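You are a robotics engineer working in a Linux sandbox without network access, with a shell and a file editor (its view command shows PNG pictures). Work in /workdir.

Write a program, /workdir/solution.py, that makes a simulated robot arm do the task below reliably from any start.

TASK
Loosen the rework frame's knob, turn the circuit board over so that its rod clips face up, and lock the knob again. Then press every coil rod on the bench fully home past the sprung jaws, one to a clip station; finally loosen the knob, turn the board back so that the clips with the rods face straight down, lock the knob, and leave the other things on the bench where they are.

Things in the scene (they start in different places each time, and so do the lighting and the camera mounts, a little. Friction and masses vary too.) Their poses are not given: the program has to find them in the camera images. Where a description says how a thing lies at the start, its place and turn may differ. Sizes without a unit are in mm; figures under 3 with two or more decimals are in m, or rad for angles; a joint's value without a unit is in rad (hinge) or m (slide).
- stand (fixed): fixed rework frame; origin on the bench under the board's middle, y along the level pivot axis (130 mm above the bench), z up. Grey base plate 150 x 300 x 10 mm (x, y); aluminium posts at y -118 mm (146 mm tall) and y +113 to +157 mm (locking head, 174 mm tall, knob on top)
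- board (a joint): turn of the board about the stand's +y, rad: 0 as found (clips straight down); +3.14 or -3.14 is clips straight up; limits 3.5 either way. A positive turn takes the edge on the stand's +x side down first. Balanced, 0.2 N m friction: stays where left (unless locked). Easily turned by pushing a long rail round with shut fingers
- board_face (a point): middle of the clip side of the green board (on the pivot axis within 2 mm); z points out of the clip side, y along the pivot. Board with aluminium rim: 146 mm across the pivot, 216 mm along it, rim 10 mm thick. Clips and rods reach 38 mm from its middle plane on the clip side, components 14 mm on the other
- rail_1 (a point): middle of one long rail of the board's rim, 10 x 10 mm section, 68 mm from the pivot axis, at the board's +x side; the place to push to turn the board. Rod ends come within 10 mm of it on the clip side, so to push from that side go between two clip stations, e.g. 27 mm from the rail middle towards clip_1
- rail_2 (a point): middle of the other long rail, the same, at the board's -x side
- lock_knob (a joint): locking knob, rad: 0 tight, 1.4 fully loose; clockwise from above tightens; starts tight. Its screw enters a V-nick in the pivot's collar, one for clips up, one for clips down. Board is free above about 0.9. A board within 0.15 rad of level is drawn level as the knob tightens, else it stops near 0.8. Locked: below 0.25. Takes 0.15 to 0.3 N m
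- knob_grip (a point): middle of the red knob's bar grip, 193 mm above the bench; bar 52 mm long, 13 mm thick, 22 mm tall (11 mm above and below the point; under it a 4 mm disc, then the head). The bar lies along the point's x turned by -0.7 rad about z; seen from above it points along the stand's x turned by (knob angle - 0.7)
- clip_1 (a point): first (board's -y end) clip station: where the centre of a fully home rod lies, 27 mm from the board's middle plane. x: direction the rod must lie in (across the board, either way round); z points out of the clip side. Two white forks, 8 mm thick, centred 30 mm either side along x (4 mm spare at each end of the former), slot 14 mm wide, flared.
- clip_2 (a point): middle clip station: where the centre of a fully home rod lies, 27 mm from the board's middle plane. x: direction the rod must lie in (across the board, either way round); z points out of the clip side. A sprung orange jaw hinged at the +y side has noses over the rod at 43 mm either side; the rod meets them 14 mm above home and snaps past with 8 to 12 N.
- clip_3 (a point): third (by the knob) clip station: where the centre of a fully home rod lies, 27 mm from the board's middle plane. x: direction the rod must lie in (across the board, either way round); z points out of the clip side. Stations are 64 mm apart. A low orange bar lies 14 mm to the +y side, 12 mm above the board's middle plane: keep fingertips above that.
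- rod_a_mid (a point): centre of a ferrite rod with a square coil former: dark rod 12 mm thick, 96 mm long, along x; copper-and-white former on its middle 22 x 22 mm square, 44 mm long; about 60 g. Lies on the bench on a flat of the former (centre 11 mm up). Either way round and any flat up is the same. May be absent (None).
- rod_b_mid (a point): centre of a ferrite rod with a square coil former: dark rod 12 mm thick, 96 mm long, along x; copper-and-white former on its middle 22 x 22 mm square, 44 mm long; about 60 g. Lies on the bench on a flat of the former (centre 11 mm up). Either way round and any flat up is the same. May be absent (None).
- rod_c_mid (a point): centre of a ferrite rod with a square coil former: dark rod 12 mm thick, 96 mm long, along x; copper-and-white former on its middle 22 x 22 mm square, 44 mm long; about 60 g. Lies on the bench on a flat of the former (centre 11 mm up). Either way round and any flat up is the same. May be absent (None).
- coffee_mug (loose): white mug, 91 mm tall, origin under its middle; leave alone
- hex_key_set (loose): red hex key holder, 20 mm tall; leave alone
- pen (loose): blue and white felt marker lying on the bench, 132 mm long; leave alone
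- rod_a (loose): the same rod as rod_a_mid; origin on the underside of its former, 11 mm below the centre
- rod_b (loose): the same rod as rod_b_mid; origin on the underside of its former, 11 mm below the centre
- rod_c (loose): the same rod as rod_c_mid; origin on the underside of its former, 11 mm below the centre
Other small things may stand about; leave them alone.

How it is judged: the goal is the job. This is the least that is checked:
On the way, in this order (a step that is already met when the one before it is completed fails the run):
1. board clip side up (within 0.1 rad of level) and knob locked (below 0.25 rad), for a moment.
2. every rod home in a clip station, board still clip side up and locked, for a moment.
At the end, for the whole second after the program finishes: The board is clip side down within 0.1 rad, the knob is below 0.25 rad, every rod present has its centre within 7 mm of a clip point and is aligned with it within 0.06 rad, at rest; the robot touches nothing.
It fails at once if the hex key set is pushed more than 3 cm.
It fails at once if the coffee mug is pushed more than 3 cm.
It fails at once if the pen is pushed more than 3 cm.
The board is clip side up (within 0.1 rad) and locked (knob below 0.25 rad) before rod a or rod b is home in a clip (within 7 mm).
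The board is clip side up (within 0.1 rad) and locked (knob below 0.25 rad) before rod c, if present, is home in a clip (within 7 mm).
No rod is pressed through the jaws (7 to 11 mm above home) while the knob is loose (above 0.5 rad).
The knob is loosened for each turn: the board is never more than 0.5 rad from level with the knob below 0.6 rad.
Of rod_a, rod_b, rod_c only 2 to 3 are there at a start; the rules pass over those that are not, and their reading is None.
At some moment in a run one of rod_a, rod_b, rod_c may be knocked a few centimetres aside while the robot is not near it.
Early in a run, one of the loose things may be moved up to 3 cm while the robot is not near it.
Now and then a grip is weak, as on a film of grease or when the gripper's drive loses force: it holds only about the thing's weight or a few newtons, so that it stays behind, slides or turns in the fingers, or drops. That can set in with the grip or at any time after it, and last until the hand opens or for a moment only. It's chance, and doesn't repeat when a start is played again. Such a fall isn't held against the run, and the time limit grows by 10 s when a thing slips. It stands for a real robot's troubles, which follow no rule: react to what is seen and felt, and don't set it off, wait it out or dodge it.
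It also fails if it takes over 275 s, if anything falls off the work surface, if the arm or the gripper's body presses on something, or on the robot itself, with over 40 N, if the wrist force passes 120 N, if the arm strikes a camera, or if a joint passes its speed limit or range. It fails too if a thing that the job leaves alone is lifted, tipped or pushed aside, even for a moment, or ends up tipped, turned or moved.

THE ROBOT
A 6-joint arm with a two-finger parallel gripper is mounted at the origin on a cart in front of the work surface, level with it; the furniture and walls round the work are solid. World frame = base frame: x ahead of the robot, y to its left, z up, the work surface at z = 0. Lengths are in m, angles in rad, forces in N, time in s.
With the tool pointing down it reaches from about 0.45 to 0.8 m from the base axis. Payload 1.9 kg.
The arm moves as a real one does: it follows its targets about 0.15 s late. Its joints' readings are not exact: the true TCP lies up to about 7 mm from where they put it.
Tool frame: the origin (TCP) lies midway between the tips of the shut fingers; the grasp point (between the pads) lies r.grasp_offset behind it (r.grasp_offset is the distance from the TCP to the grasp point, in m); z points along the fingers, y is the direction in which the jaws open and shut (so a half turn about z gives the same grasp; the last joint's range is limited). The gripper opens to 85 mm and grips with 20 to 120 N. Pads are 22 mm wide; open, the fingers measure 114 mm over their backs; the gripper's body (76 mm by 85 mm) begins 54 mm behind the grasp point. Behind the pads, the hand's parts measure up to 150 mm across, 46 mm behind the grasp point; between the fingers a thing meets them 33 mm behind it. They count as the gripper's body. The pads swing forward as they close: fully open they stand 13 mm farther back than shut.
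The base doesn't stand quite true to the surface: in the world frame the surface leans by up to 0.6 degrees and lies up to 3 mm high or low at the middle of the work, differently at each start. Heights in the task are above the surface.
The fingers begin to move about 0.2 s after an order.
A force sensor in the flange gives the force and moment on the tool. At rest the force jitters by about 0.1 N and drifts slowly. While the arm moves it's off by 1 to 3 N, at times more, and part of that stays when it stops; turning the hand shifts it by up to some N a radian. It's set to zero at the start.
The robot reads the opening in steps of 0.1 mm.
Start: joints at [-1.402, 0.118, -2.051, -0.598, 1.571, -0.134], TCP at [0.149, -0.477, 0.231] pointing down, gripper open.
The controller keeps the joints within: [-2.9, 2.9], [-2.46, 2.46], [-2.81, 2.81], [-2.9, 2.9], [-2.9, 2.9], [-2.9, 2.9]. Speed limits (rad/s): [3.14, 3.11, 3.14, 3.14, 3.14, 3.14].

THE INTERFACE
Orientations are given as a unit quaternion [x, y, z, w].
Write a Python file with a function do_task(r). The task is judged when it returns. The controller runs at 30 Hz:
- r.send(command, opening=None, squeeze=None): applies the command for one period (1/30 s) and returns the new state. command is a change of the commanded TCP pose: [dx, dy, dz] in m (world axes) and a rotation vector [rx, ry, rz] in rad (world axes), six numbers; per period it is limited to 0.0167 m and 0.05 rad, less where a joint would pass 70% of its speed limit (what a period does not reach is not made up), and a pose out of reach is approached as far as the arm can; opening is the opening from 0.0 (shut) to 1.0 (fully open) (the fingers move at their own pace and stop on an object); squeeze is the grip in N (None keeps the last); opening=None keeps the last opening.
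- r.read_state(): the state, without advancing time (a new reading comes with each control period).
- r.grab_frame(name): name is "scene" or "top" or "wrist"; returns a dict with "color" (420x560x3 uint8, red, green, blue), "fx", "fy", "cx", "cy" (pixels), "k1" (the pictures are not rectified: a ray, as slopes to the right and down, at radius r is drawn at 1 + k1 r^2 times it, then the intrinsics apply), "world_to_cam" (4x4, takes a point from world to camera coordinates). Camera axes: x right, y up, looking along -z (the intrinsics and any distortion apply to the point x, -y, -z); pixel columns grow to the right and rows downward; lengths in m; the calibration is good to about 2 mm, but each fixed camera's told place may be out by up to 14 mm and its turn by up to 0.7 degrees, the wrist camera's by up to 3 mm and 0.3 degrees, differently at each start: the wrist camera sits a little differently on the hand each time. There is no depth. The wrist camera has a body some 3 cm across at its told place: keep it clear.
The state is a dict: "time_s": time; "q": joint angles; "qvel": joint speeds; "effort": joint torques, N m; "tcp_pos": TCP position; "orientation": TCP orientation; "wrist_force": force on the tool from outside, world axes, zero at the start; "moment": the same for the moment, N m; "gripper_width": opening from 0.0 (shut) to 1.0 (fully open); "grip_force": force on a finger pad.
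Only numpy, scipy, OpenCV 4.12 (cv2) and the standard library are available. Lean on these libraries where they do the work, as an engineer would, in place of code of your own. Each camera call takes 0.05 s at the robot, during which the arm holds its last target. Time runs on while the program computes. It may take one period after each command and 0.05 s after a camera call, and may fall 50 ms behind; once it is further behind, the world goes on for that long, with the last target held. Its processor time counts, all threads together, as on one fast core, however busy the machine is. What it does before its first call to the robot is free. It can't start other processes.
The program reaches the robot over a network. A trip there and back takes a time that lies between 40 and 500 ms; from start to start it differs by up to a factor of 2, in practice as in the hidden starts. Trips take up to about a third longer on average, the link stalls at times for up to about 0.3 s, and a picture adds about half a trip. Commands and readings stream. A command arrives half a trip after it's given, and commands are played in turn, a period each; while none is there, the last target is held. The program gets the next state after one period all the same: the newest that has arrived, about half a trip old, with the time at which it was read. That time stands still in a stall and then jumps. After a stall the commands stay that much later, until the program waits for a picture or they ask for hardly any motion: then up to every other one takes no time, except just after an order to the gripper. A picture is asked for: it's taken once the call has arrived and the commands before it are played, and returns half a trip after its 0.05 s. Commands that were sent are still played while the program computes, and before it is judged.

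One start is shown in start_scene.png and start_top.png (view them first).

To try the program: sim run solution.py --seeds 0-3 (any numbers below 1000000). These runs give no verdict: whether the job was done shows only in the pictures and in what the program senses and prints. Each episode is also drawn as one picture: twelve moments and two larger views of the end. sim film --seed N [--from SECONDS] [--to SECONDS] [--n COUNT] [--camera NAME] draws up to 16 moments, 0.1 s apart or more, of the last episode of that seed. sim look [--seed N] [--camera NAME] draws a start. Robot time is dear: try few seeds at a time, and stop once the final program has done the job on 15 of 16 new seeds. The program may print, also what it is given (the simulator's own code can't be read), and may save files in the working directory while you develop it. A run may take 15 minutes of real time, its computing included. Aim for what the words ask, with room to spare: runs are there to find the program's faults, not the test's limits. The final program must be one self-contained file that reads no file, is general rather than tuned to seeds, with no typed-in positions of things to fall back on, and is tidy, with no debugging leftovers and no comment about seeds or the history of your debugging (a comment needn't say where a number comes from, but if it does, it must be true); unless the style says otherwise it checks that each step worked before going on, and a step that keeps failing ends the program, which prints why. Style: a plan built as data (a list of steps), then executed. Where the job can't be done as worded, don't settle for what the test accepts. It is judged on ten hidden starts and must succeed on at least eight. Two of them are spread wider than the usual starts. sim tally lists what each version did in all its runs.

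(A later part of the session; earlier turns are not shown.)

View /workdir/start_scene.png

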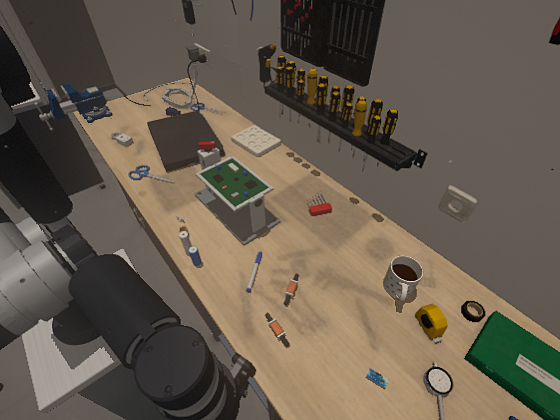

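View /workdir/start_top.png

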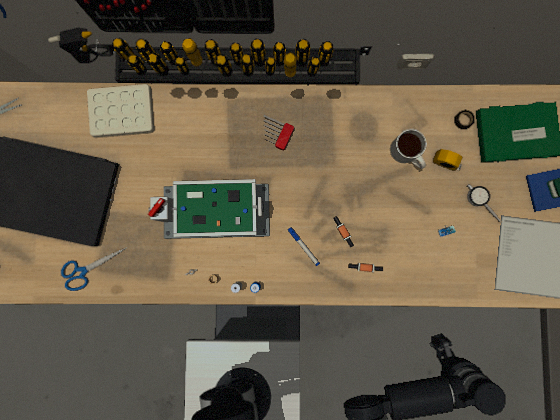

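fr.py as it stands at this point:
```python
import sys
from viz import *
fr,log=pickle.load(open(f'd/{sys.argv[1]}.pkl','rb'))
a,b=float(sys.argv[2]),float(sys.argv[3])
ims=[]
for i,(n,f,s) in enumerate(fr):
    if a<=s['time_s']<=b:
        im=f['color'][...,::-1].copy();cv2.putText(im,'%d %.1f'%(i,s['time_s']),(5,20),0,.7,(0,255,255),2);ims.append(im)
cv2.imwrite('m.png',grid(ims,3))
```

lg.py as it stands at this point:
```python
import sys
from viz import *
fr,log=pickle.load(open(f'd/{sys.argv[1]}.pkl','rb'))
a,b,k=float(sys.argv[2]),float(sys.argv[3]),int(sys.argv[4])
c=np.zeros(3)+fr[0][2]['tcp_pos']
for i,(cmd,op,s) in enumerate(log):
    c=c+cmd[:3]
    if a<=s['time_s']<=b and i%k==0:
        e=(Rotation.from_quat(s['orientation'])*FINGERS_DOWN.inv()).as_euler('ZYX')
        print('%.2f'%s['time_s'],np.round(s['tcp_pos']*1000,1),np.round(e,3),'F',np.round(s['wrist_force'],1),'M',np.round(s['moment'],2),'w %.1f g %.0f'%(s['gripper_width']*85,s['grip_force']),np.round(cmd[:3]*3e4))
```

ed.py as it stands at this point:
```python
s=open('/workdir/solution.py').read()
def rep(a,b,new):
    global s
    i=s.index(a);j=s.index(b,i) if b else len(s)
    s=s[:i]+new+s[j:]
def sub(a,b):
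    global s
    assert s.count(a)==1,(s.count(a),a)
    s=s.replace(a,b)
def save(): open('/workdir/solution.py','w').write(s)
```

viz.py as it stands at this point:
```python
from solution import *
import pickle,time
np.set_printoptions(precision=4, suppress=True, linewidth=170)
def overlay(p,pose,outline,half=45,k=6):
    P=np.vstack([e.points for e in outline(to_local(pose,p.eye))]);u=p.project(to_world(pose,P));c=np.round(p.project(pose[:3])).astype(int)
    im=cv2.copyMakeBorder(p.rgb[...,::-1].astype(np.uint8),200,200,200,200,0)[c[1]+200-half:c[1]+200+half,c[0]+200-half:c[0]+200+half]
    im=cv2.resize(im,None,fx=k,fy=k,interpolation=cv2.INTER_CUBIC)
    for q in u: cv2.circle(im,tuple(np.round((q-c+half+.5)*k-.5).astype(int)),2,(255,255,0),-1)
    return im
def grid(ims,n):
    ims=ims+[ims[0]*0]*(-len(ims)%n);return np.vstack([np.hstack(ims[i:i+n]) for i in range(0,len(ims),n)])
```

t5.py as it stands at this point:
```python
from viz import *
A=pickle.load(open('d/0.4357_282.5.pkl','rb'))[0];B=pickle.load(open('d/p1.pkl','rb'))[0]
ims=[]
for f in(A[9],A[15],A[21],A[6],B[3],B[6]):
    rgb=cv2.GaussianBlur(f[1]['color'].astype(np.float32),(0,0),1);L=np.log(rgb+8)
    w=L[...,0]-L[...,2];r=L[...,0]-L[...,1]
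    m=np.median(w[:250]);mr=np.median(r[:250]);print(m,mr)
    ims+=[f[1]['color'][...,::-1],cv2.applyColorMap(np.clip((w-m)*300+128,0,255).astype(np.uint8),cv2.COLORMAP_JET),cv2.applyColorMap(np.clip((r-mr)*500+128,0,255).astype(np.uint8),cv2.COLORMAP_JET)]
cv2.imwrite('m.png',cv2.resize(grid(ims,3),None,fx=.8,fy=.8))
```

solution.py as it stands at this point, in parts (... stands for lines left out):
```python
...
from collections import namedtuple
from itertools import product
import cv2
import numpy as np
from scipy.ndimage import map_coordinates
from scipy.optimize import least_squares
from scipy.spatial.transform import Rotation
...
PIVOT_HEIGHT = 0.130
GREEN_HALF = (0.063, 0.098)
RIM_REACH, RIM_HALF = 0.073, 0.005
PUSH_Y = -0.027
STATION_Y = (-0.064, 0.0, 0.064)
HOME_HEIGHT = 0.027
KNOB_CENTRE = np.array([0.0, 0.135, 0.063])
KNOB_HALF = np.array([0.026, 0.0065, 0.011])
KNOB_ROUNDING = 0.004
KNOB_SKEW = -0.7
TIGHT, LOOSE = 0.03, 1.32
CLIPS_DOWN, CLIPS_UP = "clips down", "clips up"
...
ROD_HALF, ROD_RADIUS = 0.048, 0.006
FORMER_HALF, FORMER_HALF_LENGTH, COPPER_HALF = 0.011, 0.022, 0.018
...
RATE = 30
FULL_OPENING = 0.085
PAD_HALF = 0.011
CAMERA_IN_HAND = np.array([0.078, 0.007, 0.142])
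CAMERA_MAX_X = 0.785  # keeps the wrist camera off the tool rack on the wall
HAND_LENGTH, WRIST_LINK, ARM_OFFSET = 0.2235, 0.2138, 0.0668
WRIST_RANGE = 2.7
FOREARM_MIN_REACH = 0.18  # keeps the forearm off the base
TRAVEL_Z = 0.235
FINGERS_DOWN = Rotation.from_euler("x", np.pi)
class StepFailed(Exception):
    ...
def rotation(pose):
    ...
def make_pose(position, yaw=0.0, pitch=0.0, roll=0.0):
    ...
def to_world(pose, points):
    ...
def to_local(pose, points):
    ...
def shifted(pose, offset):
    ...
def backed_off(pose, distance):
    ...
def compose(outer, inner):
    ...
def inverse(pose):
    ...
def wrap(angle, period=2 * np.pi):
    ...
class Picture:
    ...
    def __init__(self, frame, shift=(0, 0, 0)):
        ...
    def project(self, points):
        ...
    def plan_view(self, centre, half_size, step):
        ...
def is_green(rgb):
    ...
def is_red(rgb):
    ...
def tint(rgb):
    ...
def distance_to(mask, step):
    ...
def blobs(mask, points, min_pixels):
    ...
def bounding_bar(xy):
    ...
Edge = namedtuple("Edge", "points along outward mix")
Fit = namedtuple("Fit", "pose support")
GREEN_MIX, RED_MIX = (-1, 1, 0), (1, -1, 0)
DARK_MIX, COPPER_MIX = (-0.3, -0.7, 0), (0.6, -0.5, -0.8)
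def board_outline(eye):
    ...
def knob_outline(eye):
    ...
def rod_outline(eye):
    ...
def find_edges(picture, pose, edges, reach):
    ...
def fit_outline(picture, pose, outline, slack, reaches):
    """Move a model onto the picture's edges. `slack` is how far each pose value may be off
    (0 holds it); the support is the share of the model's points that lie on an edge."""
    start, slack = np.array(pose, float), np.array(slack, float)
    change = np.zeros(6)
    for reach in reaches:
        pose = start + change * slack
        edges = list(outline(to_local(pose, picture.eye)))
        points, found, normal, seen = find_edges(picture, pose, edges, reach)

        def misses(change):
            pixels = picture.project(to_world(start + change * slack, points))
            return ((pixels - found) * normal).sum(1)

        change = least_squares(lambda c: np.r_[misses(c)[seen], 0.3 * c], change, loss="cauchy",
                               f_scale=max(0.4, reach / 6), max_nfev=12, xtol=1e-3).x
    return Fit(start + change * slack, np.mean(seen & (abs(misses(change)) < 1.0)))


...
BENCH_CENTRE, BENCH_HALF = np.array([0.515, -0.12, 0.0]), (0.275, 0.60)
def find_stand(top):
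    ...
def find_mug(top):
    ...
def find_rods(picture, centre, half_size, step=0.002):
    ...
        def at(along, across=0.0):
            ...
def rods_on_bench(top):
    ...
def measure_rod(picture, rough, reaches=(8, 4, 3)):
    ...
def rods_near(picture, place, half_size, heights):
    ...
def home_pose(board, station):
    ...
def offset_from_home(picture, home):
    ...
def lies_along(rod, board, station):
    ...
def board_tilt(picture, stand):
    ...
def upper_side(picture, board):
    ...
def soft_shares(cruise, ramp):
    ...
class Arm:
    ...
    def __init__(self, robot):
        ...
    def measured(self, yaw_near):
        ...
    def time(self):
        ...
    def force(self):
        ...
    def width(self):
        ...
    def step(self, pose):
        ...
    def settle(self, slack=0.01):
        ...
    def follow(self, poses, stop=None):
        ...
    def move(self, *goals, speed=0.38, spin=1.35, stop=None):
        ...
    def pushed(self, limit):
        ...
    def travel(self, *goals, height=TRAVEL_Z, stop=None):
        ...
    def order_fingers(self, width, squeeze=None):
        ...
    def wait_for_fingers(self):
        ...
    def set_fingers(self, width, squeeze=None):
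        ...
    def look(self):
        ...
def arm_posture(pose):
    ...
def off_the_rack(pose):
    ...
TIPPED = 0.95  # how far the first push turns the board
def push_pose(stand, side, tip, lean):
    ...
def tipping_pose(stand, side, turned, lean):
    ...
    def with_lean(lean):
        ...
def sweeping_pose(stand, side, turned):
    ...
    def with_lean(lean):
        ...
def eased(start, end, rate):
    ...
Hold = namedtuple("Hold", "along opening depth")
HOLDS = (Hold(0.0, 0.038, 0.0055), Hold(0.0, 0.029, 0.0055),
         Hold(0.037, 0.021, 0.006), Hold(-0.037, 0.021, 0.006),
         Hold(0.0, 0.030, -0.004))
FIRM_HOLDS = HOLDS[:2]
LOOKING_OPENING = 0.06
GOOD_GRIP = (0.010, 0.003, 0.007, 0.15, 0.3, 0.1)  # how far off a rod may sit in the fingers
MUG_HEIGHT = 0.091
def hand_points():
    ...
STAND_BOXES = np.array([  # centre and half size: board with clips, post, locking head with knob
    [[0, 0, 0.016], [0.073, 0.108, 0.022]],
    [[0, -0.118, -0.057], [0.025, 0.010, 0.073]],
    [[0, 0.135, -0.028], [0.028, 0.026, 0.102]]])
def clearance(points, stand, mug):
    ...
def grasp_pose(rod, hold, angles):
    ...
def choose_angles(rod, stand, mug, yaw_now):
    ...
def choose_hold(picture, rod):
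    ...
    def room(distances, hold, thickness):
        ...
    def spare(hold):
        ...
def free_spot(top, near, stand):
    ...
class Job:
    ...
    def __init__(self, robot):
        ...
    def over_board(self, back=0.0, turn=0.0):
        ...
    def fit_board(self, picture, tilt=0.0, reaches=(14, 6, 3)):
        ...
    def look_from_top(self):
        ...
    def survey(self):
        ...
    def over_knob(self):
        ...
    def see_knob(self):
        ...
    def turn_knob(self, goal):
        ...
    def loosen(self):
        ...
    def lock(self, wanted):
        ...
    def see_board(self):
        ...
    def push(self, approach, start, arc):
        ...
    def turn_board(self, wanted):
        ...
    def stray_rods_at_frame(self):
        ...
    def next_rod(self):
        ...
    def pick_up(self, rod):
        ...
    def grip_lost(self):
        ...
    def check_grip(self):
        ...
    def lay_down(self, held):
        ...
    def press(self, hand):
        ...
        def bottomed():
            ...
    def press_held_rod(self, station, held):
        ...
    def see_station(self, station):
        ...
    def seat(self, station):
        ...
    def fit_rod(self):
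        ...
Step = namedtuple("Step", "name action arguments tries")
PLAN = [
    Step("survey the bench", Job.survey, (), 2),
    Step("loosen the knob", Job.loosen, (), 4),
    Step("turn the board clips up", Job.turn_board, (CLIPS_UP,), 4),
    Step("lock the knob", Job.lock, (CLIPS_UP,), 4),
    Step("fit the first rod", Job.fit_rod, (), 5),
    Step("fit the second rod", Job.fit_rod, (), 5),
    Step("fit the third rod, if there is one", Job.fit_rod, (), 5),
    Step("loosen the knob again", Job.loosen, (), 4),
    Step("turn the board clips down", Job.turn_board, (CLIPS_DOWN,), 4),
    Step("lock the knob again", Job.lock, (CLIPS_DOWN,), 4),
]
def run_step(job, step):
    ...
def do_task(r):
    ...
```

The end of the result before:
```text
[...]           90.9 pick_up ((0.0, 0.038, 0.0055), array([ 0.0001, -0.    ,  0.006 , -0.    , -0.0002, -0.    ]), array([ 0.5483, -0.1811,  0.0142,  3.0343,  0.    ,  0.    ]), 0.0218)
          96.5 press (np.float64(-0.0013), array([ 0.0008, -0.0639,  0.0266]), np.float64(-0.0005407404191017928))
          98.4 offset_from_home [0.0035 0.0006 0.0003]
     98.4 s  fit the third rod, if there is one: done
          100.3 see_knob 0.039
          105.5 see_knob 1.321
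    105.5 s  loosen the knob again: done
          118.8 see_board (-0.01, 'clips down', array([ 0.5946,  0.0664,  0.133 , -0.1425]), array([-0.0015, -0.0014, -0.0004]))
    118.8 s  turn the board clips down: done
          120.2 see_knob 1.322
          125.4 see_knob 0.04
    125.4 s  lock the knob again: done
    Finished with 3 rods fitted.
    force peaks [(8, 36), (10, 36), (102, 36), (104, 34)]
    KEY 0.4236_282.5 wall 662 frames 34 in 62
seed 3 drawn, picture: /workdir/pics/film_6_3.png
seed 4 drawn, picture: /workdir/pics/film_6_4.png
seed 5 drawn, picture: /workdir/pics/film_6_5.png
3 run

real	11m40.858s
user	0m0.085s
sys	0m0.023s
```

```bash
cd /workdir; python3 fr.py 0.4236_282.5 54 96; python3 lg.py 0.4236_282.5 65 68 4;python3 lg.py 0.4236_282.5 81.5 83.6 3; python3 lg.py 0.4548_282.5 78 82 4
```

View /workdir/m.png

```text
65.12 [ 557.3 -450.1   37.1] [-1.611  0.255  0.297] F [-0.7 -1.5 -0.3] M [-0.21  0.2  -0.07] w 38.0 g 0 [ 10.   8. -31.]
65.26 [ 559.6 -447.    31.1] [-1.61   0.255  0.296] F [-0.5 -1.4  0.4] M [-0.2   0.2  -0.06] w 38.0 g 0 [ 10.   8. -31.]
65.38 [ 561.3 -446.8   29.9] [-1.61   0.253  0.298] F [-0.8 -0.9  0.6] M [-0.19  0.2  -0.03] w 38.0 g 0 [ 10.   8. -31.]
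65.53 [ 563.4 -446.2   26.1] [-1.609  0.251  0.3  ] F [-0.8 -1.7  0.7] M [-0.21  0.23 -0.04] w 38.0 g 0 [ 10.   8. -31.]
65.64 [ 564.7 -445.3   22.3] [-1.609  0.251  0.3  ] F [-1.3 -1.9  0.4] M [-0.2   0.22 -0.04] w 38.0 g 0 [ 10.   8. -31.]
65.79 [ 566.3 -444.2   17.7] [-1.609  0.251  0.3  ] F [-0.6 -1.4  1.3] M [-0.18  0.19 -0.05] w 38.0 g 0 [ 10.   8. -31.]
65.92 [ 567.7 -443.3   13.8] [-1.609  0.251  0.3  ] F [-0.8 -1.3  1. ] M [-0.18  0.2  -0.03] w 38.0 g 0 [0. 0. 0.]
66.05 [ 568.6 -442.4   10.4] [-1.609  0.252  0.299] F [-0.8 -1.6  0.1] M [-0.2   0.19 -0.05] w 38.0 g 0 [0. 0. 0.]
66.18 [ 568.9 -442.3    9.9] [-1.609  0.251  0.3  ] F [-0.7 -1.5  0.7] M [-0.2   0.2  -0.05] w 38.0 g 0 [0. 0. 0.]
66.32 [ 569.  -442.4   10.1] [-1.609  0.251  0.3  ] F [-0.7 -1.6  0.7] M [-0.2   0.21 -0.05] w 38.0 g 0 [0. 0. 0.]
66.45 [ 569.  -442.4   10.1] [-1.609  0.251  0.3  ] F [-0.9 -1.4  0.5] M [-0.21  0.21 -0.05] w 36.6 g 0 [0. 0. 0.]
66.58 [ 569.4 -442.8   10.6] [-1.609  0.25   0.301] F [-1.4 -0.5  3.2] M [0.16 0.17 0.03] w 21.9 g 56 [0. 0. 0.]
66.72 [ 569.4 -442.8   10.6] [-1.609  0.25   0.301] F [-0.6 -1.9  1.6] M [-0.2   0.14 -0.07] w 21.8 g 56 [0. 0. 0.]
66.85 [ 569.4 -442.8   10.6] [-1.609  0.25   0.301] F [-0.7 -1.5  1.5] M [-0.19  0.15 -0.06] w 21.8 g 56 [-27. -20.  83.]
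66.97 [ 569.4 -442.8   10.7] [-1.609  0.25   0.301] F [-0.5 -1.6 -0.4] M [-0.25  0.24 -0.06] w 21.8 g 55 [-46. -34. 139.]
67.12 [ 566.9 -442.6   20. ] [-1.606  0.253  0.298] F [-1.7 -1.  -2.1] M [-0.22  0.27 -0.05] w 21.8 g 55 [-18. -13.  56.]
67.25 [ 562.2 -447.7   38.3] [-1.606  0.249  0.301] F [-0.9 -1.8  0. ] M [-0.23  0.26 -0.04] w 21.8 g 55 [ 0.  0. 95.]
67.38 [ 558.6 -451.3   49.1] [-1.608  0.248  0.302] F [-0.5 -1.6 -0.4] M [-0.25  0.27 -0.05] w 21.8 g 55 [  0.   0. 222.]
67.52 [ 556.5 -450.5   59.2] [-1.61   0.254  0.297] F [-1.  -0.9 -2.5] M [-0.26  0.32 -0.03] w 21.8 g 55 [  0.   0. 348.]
67.65 [ 555.3 -449.2   85.4] [-1.611  0.258  0.293] F [-0.1 -0.5 -0.5] M [-0.26  0.31 -0.04] w 21.8 g 55 [  0.   0. 348.]
67.79 [ 555.4 -449.3  131.6] [-1.611  0.259  0.293] F [-1.2 -0.8  0.4] M [-0.24  0.26 -0.05] w 21.8 g 55 [  0.   0. 222.]
67.92 [ 556.5 -450.7  172. ] [-1.609  0.251  0.299] F [-0.9 -3.1  0.6] M [-0.24  0.25 -0.05] w 21.8 g 55 [  8. 123.  95.]
81.51 [551.1 132.8 208.3] [-0.031  0.001 -0.   ] F [-1.4 -2.5  0.3] M [-0.13  0.1   0.12] w 29.1 g 0 [  0.   0. -15.]
81.60 [551.1 132.8 206.9] [-0.031  0.001 -0.   ] F [-2.2 -2.6  0.8] M [-0.14  0.14  0.13] w 29.1 g 0 [  0.   0. -15.]
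81.71 [551.1 132.8 205.3] [-0.031  0.001 -0.   ] F [-1.9 -2.2  0.4] M [-0.14  0.1   0.11] w 29.1 g 0 [  0.   0. -15.]
81.80 [551.1 132.8 203.9] [-0.031  0.001 -0.   ] F [-1.7 -2.4  0.4] M [-0.14  0.11  0.12] w 29.1 g 0 [ 0.  0. -5.]
81.91 [551.1 132.8 202.3] [-0.031  0.001 -0.   ] F [-2.2 -2.5  0. ] M [-0.14  0.13  0.12] w 29.1 g 0 [0. 0. 0.]
82.01 [551.  132.8 201. ] [-0.031  0.001 -0.   ] F [-2.1 -2.5  0.1] M [-0.14  0.13  0.13] w 29.1 g 0 [0. 0. 0.]
82.10 [551.  132.8 200.6] [-0.031  0.001 -0.   ] F [-1.9 -2.7  0.2] M [-0.15  0.12  0.13] w 29.1 g 0 [0. 0. 0.]
82.20 [551.1 132.8 200.7] [-0.031  0.001 -0.   ] F [-2.1 -2.8  0.4] M [-0.16  0.12  0.14] w 29.1 g 0 [0. 0. 0.]
82.30 [551.1 132.8 200.7] [-0.031  0.001  0.   ] F [-2.  -2.9  0.6] M [-0.16  0.12  0.15] w 29.1 g 0 [0. 0. 0.]
82.41 [551.1 132.8 200.7] [-0.031  0.001  0.   ] F [-1.9 -3.   0.4] M [-0.16  0.11  0.13] w 26.5 g 0 [0. 0. 0.]
82.51 [551.1 132.8 200.7] [-0.031  0.001  0.   ] F [-1.6 -3.1  0.4] M [-0.16  0.12  0.13] w 12.0 g 0 [0. 0. 0.]
82.61 [551.1 132.8 200.7] [-0.031  0.001  0.   ] F [-1.9 -2.7  0.5] M [-0.16  0.11  0.13] w 0.1 g 0 [0. 0. 0.]
82.70 [551.1 132.8 200.7] [-0.031  0.001  0.   ] F [-2.  -3.   0.3] M [-0.16  0.12  0.13] w 0.0 g 0 [ 0.  0. 80.]
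82.81 [551.1 132.8 200.7] [-0.031  0.001  0.   ] F [-1.9 -2.8  0.3] M [-0.16  0.12  0.13] w 0.0 g 0 [  0.   0. 133.]
82.90 [549.4 132.6 201.1] [-0.031  0.008 -0.001] F [-2.1 -2.5 -1. ] M [-0.13  0.1   0.11] w 0.0 g 0 [  0.   0. 133.]
83.00 [549.3 132.6 210.9] [-0.031  0.01  -0.001] F [-2.7 -2.9 -0.8] M [-0.19  0.09  0.12] w 0.0 g 0 [ 0.  0. 53.]
83.11 [550.4 132.8 225.8] [-0.031  0.005 -0.001] F [-1.8 -3.2 -0.3] M [-0.18  0.09  0.12] w 0.0 g 0 [0. 0. 0.]
83.19 [550.9 132.8 234.1] [-0.031  0.002 -0.   ] F [-1.3 -2.5  0.9] M [-0.15  0.08  0.11] w 0.0 g 0 [0. 0. 0.]
83.20 [550.9 132.8 234.7] [-0.031  0.002 -0.   ] F [-1.  -2.5  1.5] M [-0.15  0.08  0.11] w 0.0 g 0 [0. 0. 0.]
83.40 [550.6 132.8 238.8] [-0.031  0.003 -0.   ] F [-2.3 -2.5 -0.5] M [-0.17  0.13  0.14] w 0.0 g 0 [0. 0. 0.]
83.49 [550.7 132.8 239.1] [-0.031  0.003 -0.   ] F [-1.8 -2.5 -0.2] M [-0.15  0.12  0.13] w 0.0 g 0 [0. 0. 0.]
78.03 [546.2 171.9 207.7] [ 0.368 -0.001  0.001] F [ 5.4 -0.4 -0.2] M [-0.02 -0.16  0.05] w 44.9 g 0 [  0.   0. -60.]
78.17 [546.  171.8 199.5] [ 0.368 -0.     0.001] F [ 4.8 -0.5  0.3] M [-0.02 -0.15  0.05] w 44.9 g 0 [0. 0. 0.]
78.31 [545.6 171.7 192.4] [0.368 0.001 0.001] F [4.9 0.  0. ] M [-0.   -0.15  0.05] w 44.9 g 0 [0. 0. 0.]
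78.43 [545.9 171.8 191.6] [0.368 0.    0.001] F [5.  0.  0.1] M [ 0.   -0.16  0.05] w 40.3 g 0 [0. 0. 0.]
78.57 [546.1 171.8 191.8] [ 0.368 -0.001  0.001] F [ 4.8 -0.5  0. ] M [-0.01 -0.15  0.05] w 20.6 g 0 [0. 0. 0.]
78.70 [546.2 171.9 192. ] [ 0.368 -0.001  0.001] F [-2.3 -1.6  7.2] M [-0.26  1.2  -0.02] w 11.7 g 55 [0. 0. 0.]
78.84 [546.2 171.9 192. ] [ 0.368 -0.001  0.001] F [-2.4 -1.7  7.3] M [-0.27  1.22 -0.03] w 11.7 g 55 [0. 0. 0.]
78.97 [546.2 171.9 192. ] [ 0.366 -0.001  0.001] F [-1.9 -1.6  7.5] M [-0.27  1.2   0.07] w 11.7 g 55 [0. 0. 0.]
79.11 [546.2 171.9 192. ] [ 0.321 -0.001  0.001] F [-0.9 -2.6  7.4] M [-0.5   1.05  0.19] w 11.7 g 55 [0. 0. 0.]
79.24 [546.2 171.8 192. ] [ 0.224 -0.001  0.001] F [-0.8 -5.   6.7] M [-0.97  0.86  0.2 ] w 11.7 g 55 [0. 0. 0.]
79.38 [546.2 171.7 192. ] [ 0.11  -0.001  0.001] F [-0.2 -8.5  7.6] M [-1.55  0.77  0.2 ] w 11.7 g 55 [0. 0. 0.]
79.50 [546.3 171.6 192. ] [ 0.    -0.001  0.   ] F [ -1.2 -10.    7. ] M [-1.81  0.82  0.21] w 11.7 g 55 [0. 0. 0.]
79.63 [546.3 171.5 192. ] [-0.117 -0.002  0.   ] F [ -2.3 -12.1  10. ] M [-2.07  1.14  0.2 ] w 11.7 g 56 [0. 0. 0.]
79.78 [546.3 171.4 192. ] [-0.243 -0.002 -0.   ] F [ -4.8 -12.   11.8] M [-2.27  1.5   0.19] w 11.7 g 56 [0. 0. 0.]
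79.91 [546.3 171.3 192. ] [-0.361 -0.002 -0.   ] F [ -7.9 -14.   12.8] M [-2.47  1.93  0.2 ] w 11.7 g 56 [0. 0. 0.]
80.03 [546.3 171.2 191.9] [-0.471 -0.002 -0.001] F [-10.4 -14.7  15.2] M [-2.67  2.45  0.2 ] w 11.7 g 56 [0. 0. 0.]
80.17 [546.2 171.1 191.9] [-0.597 -0.002 -0.001] F [-14.5 -15.8  19.4] M [-2.93  3.14  0.19] w 11.7 g 57 [0. 0. 0.]
80.31 [546.2 171.  191.9] [-0.715 -0.003 -0.001] F [-18.7 -17.2  22.2] M [-3.15  3.9   0.2 ] w 11.7 g 57 [0. 0. 0.]
80.44 [546.2 170.9 191.8] [-0.83  -0.003 -0.001] F [-24.  -17.8  25.2] M [-3.4   4.74  0.2 ] w 11.7 g 58 [0. 0. 0.]
80.57 [546.2 170.8 191.8] [-0.901 -0.003 -0.   ] F [-26.1 -18.6  28.2] M [-3.54  5.29  0.19] w 11.7 g 58 [0. 0. 0.]
80.70 [546.1 170.8 191.8] [-0.924 -0.003 -0.   ] F [-27.  -18.8  28.6] M [-3.57  5.47  0.18] w 11.7 g 58 [0. 0. 0.]
80.84 [546.1 170.8 191.8] [-0.929 -0.003 -0.   ] F [-27.2 -19.2  28.5] M [-3.58  5.5   0.18] w 11.7 g 58 [0. 0. 0.]
80.97 [546.1 170.8 191.8] [-0.93  -0.003 -0.   ] F [-27.4 -18.9  28.6] M [-3.58  5.5   0.18] w 11.7 g 58 [0. 0. 0.]
81.10 [546.1 170.8 191.8] [-0.93  -0.003 -0.   ] F [-27.6 -19.   28.9] M [-3.59  5.51  0.19] w 11.7 g 58 [0. 0. 0.]
81.22 [545.9 171.9 191.6] [-0.93  -0.     0.001] F [ 1.7 -0.9 -0.2] M [-0.03 -0.06 -0.  ] w 24.9 g 0 [0. 0. 0.]
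81.38 [545.9 171.9 191.6] [-0.93  -0.     0.001] F [ 1.1 -0.9  0. ] M [-0.02 -0.04  0.  ] w 44.5 g 0 [0. 0. 0.]
81.50 [545.9 171.9 191.6] [-0.93  -0.     0.001] F [ 1.3 -0.9 -0.1] M [-0.01 -0.05  0.01] w 44.8 g 0 [  0.   0. 114.]
81.63 [544.4 171.6 192.1] [-0.93   0.003 -0.005] F [ 0.8 -0.9 -1.4] M [-0.02 -0.04  0.  ] w 44.8 g 0 [  0.   0. 143.]
81.78 [544.6 171.6 209. ] [-0.93   0.003 -0.005] F [ 0.6 -0.7  0.4] M [-0.   -0.05  0.01] w 44.8 g 0 [ 0.  0. 29.]
81.91 [545.9 171.9 225.6] [-0.93   0.     0.001] F [ 1.   0.  -0.3] M [-0.02 -0.06 -0.  ] w 44.8 g 0 [0. 0. 0.]
```

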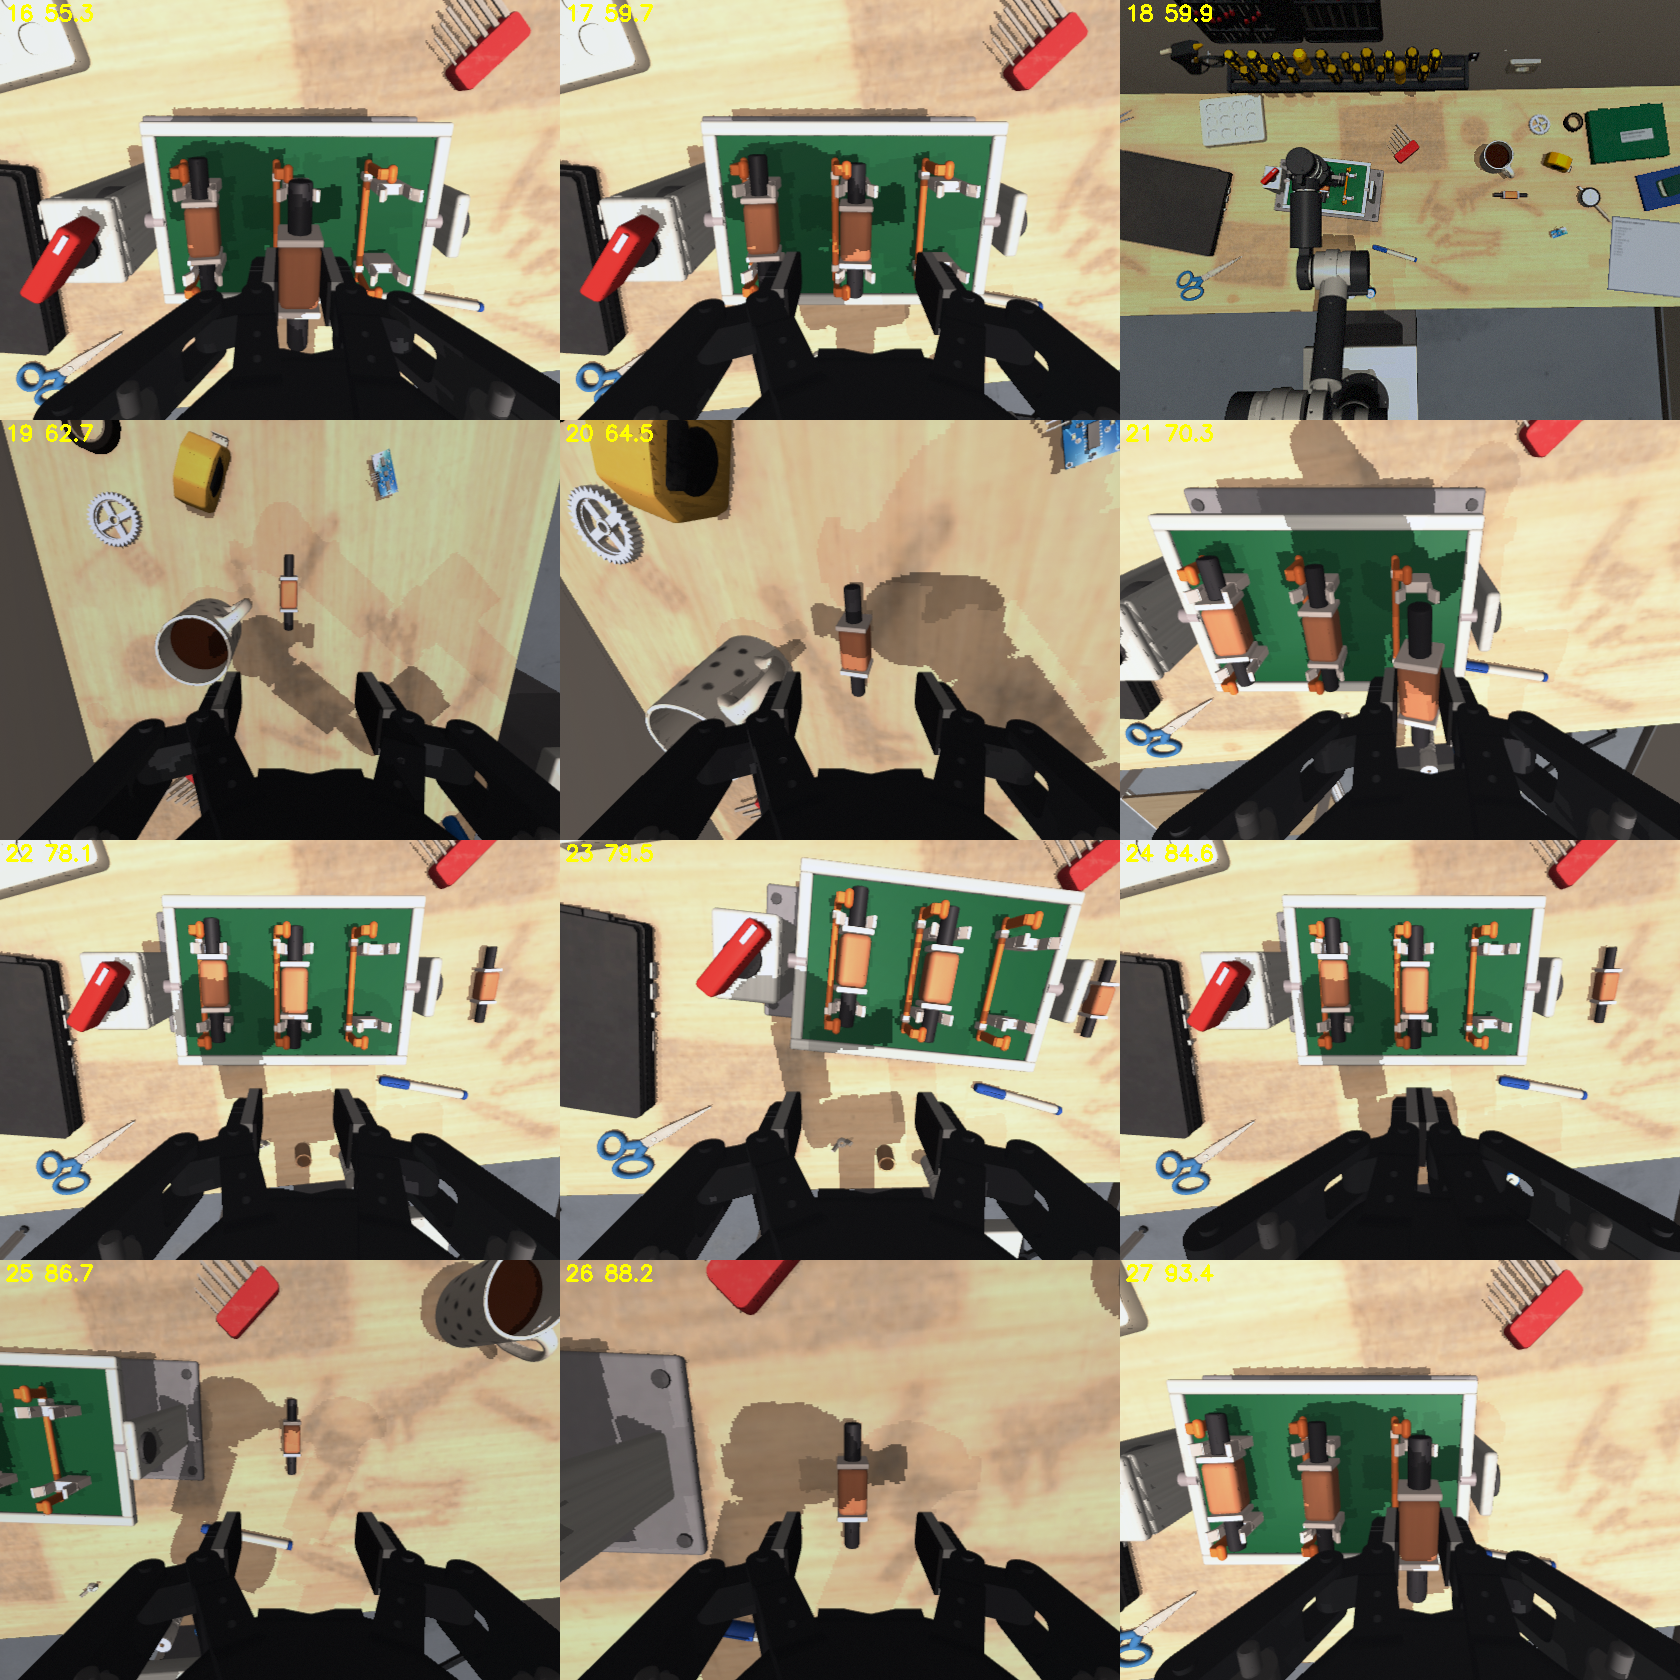

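```bash
cd /workdir; python3 - <<'E'
from ed import *
sub('''                               f_scale=max(0.4, reach / 6), max_nfev=12, xtol=1e-3).x''','''                               bounds=(-2, 2), f_scale=max(0.4, reach / 6), max_nfev=12, xtol=1e-3).x''')
save()
E
cat > t8.py <<'E'
from viz import *
import sys
def hp(s):
    return make_pose(s['tcp_pos'],*(Rotation.from_quat(s['orientation'])*FINGERS_DOWN.inv()).as_euler('ZYX'))
ims=[]
for key,sh in(('0.4357_282.5',[-.0005,.0005,.0002]),('0.4548_282.5',[-.0006,.0004,.0001]),('0.4236_282.5',[-.0015,-.0014,-.0004])):
    fr,log=pickle.load(open(f'd/{key}.pkl','rb'))
    for i,(n,f,s) in enumerate(fr):
        if n!='wrist':continue
        p=Picture(f,sh);h=hp(s);w=s['gripper_width']*85
        if 15<w<25:
            e=compose(h,np.array([0,0,.006,0,-h[4] if abs(h[4])>.1 else 0,0]));out=[]
            for sl,re in(([.001,.001,.001,.02,0,0],(3,3)),([.005,.001,.005,.03,0,0],(12,6,3,3)),([.005,.001,.005,.03,.1,0],(14,6,3,3))):
                ft=fit_outline(p,e,rod_outline,sl,re);q=compose(inverse(h),ft.pose);out.append('%5.1f %5.1f %5.1f %6.3f %6.3f s%.2f'%(*q[:3]*1e3,q[3],q[4],ft.support))
            print(key,i,' | '.join(out));ims.append(overlay(p,ft.pose,rod_outline,100,3)[:,180:420])
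        elif 55<w<65 and h[2]<.09:
            r=rods_near(p,h,(.05,.05),[.011])[0];ft=measure_rod(p,r);print(key,i,'bench',ft.pose,ft.support);ims.append(overlay(p,ft.pose,rod_outline,100,3)[:,180:420])
cv2.imwrite('m.png',grid([(255*(i/255)**.6).astype(np.uint8) for i in ims],7))
E
python3 t8.py
```

View /workdir/m.png

```text
0.4357_282.5 10 bench [ 0.5468 -0.1647  0.0126  1.2985  0.      0.    ] 0.9583333333333334
0.4357_282.5 11  -1.0  -0.2   4.6  0.002 -0.000 s0.79 |  -1.1  -0.2   4.5  0.002 -0.000 s0.79 |  -1.2  -0.2   4.4  0.001  0.014 s0.90
0.4357_282.5 15 bench [ 0.406  -0.1438  0.011   0.8062  0.      0.    ] 0.9791666666666666
0.4357_282.5 17 bench [ 0.5206 -0.1963  0.0119  0.8062  0.      0.    ] 0.875
0.4357_282.5 18  -0.2  -0.4   4.6 -0.000 -0.000 s0.98 |  -0.2  -0.4   4.6 -0.000 -0.000 s0.98 |  -0.4  -0.5   4.3 -0.000  0.006 s0.98
0.4357_282.5 22 bench [ 0.5268 -0.3066  0.0109  2.7562  0.      0.    ] 1.0
0.4357_282.5 23  -0.4  -0.6   5.5 -0.001 -0.000 s0.94 |  -0.4  -0.6   5.5 -0.001 -0.000 s0.94 |  -0.3  -0.6   5.6 -0.001 -0.002 s0.94
0.4548_282.5 10 bench [ 0.6286 -0.1187  0.0146  0.1073  0.      0.    ] 1.0
0.4548_282.5 11  -0.7  -0.2   4.2 -0.000 -0.000 s0.85 |  -0.7  -0.2   4.2  0.000  0.000 s0.83 |  -0.8  -0.2   4.1  0.000  0.005 s0.83
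0.4548_282.5 15 bench [ 0.3664 -0.2149  0.0153  2.1009  0.      0.    ] 0.875
0.4548_282.5 16  -0.7  -0.4   4.0  0.005 -0.000 s0.83 |  -0.7  -0.4   4.0  0.005 -0.000 s0.83 |  -0.7  -0.4   4.1  0.005 -0.003 s0.83
0.4236_282.5 10 bench [ 0.542  -0.153   0.0113  2.2468  0.      0.    ] 0.8541666666666666
0.4236_282.5 11  -0.4  -0.0   5.0 -0.002  0.000 s0.81 |  -0.5  -0.0   4.9 -0.002  0.000 s0.81 |  -0.3   0.0   5.1 -0.001 -0.007 s0.81
0.4236_282.5 16  -1.0   0.0   4.3 -0.002 -0.000 s0.83 |  -1.0   0.0   4.3 -0.002 -0.000 s0.83 |   2.2   0.3   9.0  0.002 -0.045 s0.73
Traceback (most recent call last):
  File "/workdir/t8.py", line 17, in <module>
    r=rods_near(p,h,(.05,.05),[.011])[0];ft=measure_rod(p,r);print(key,i,'bench',ft.pose,ft.support);ims.append(overlay(p,ft.pose,rod_outline,100,3)[:,180:420])
      ~~~~~~~~~~~~~~~~~~~~~~~~~~~~~~~^^^
IndexError: list index out of range
```

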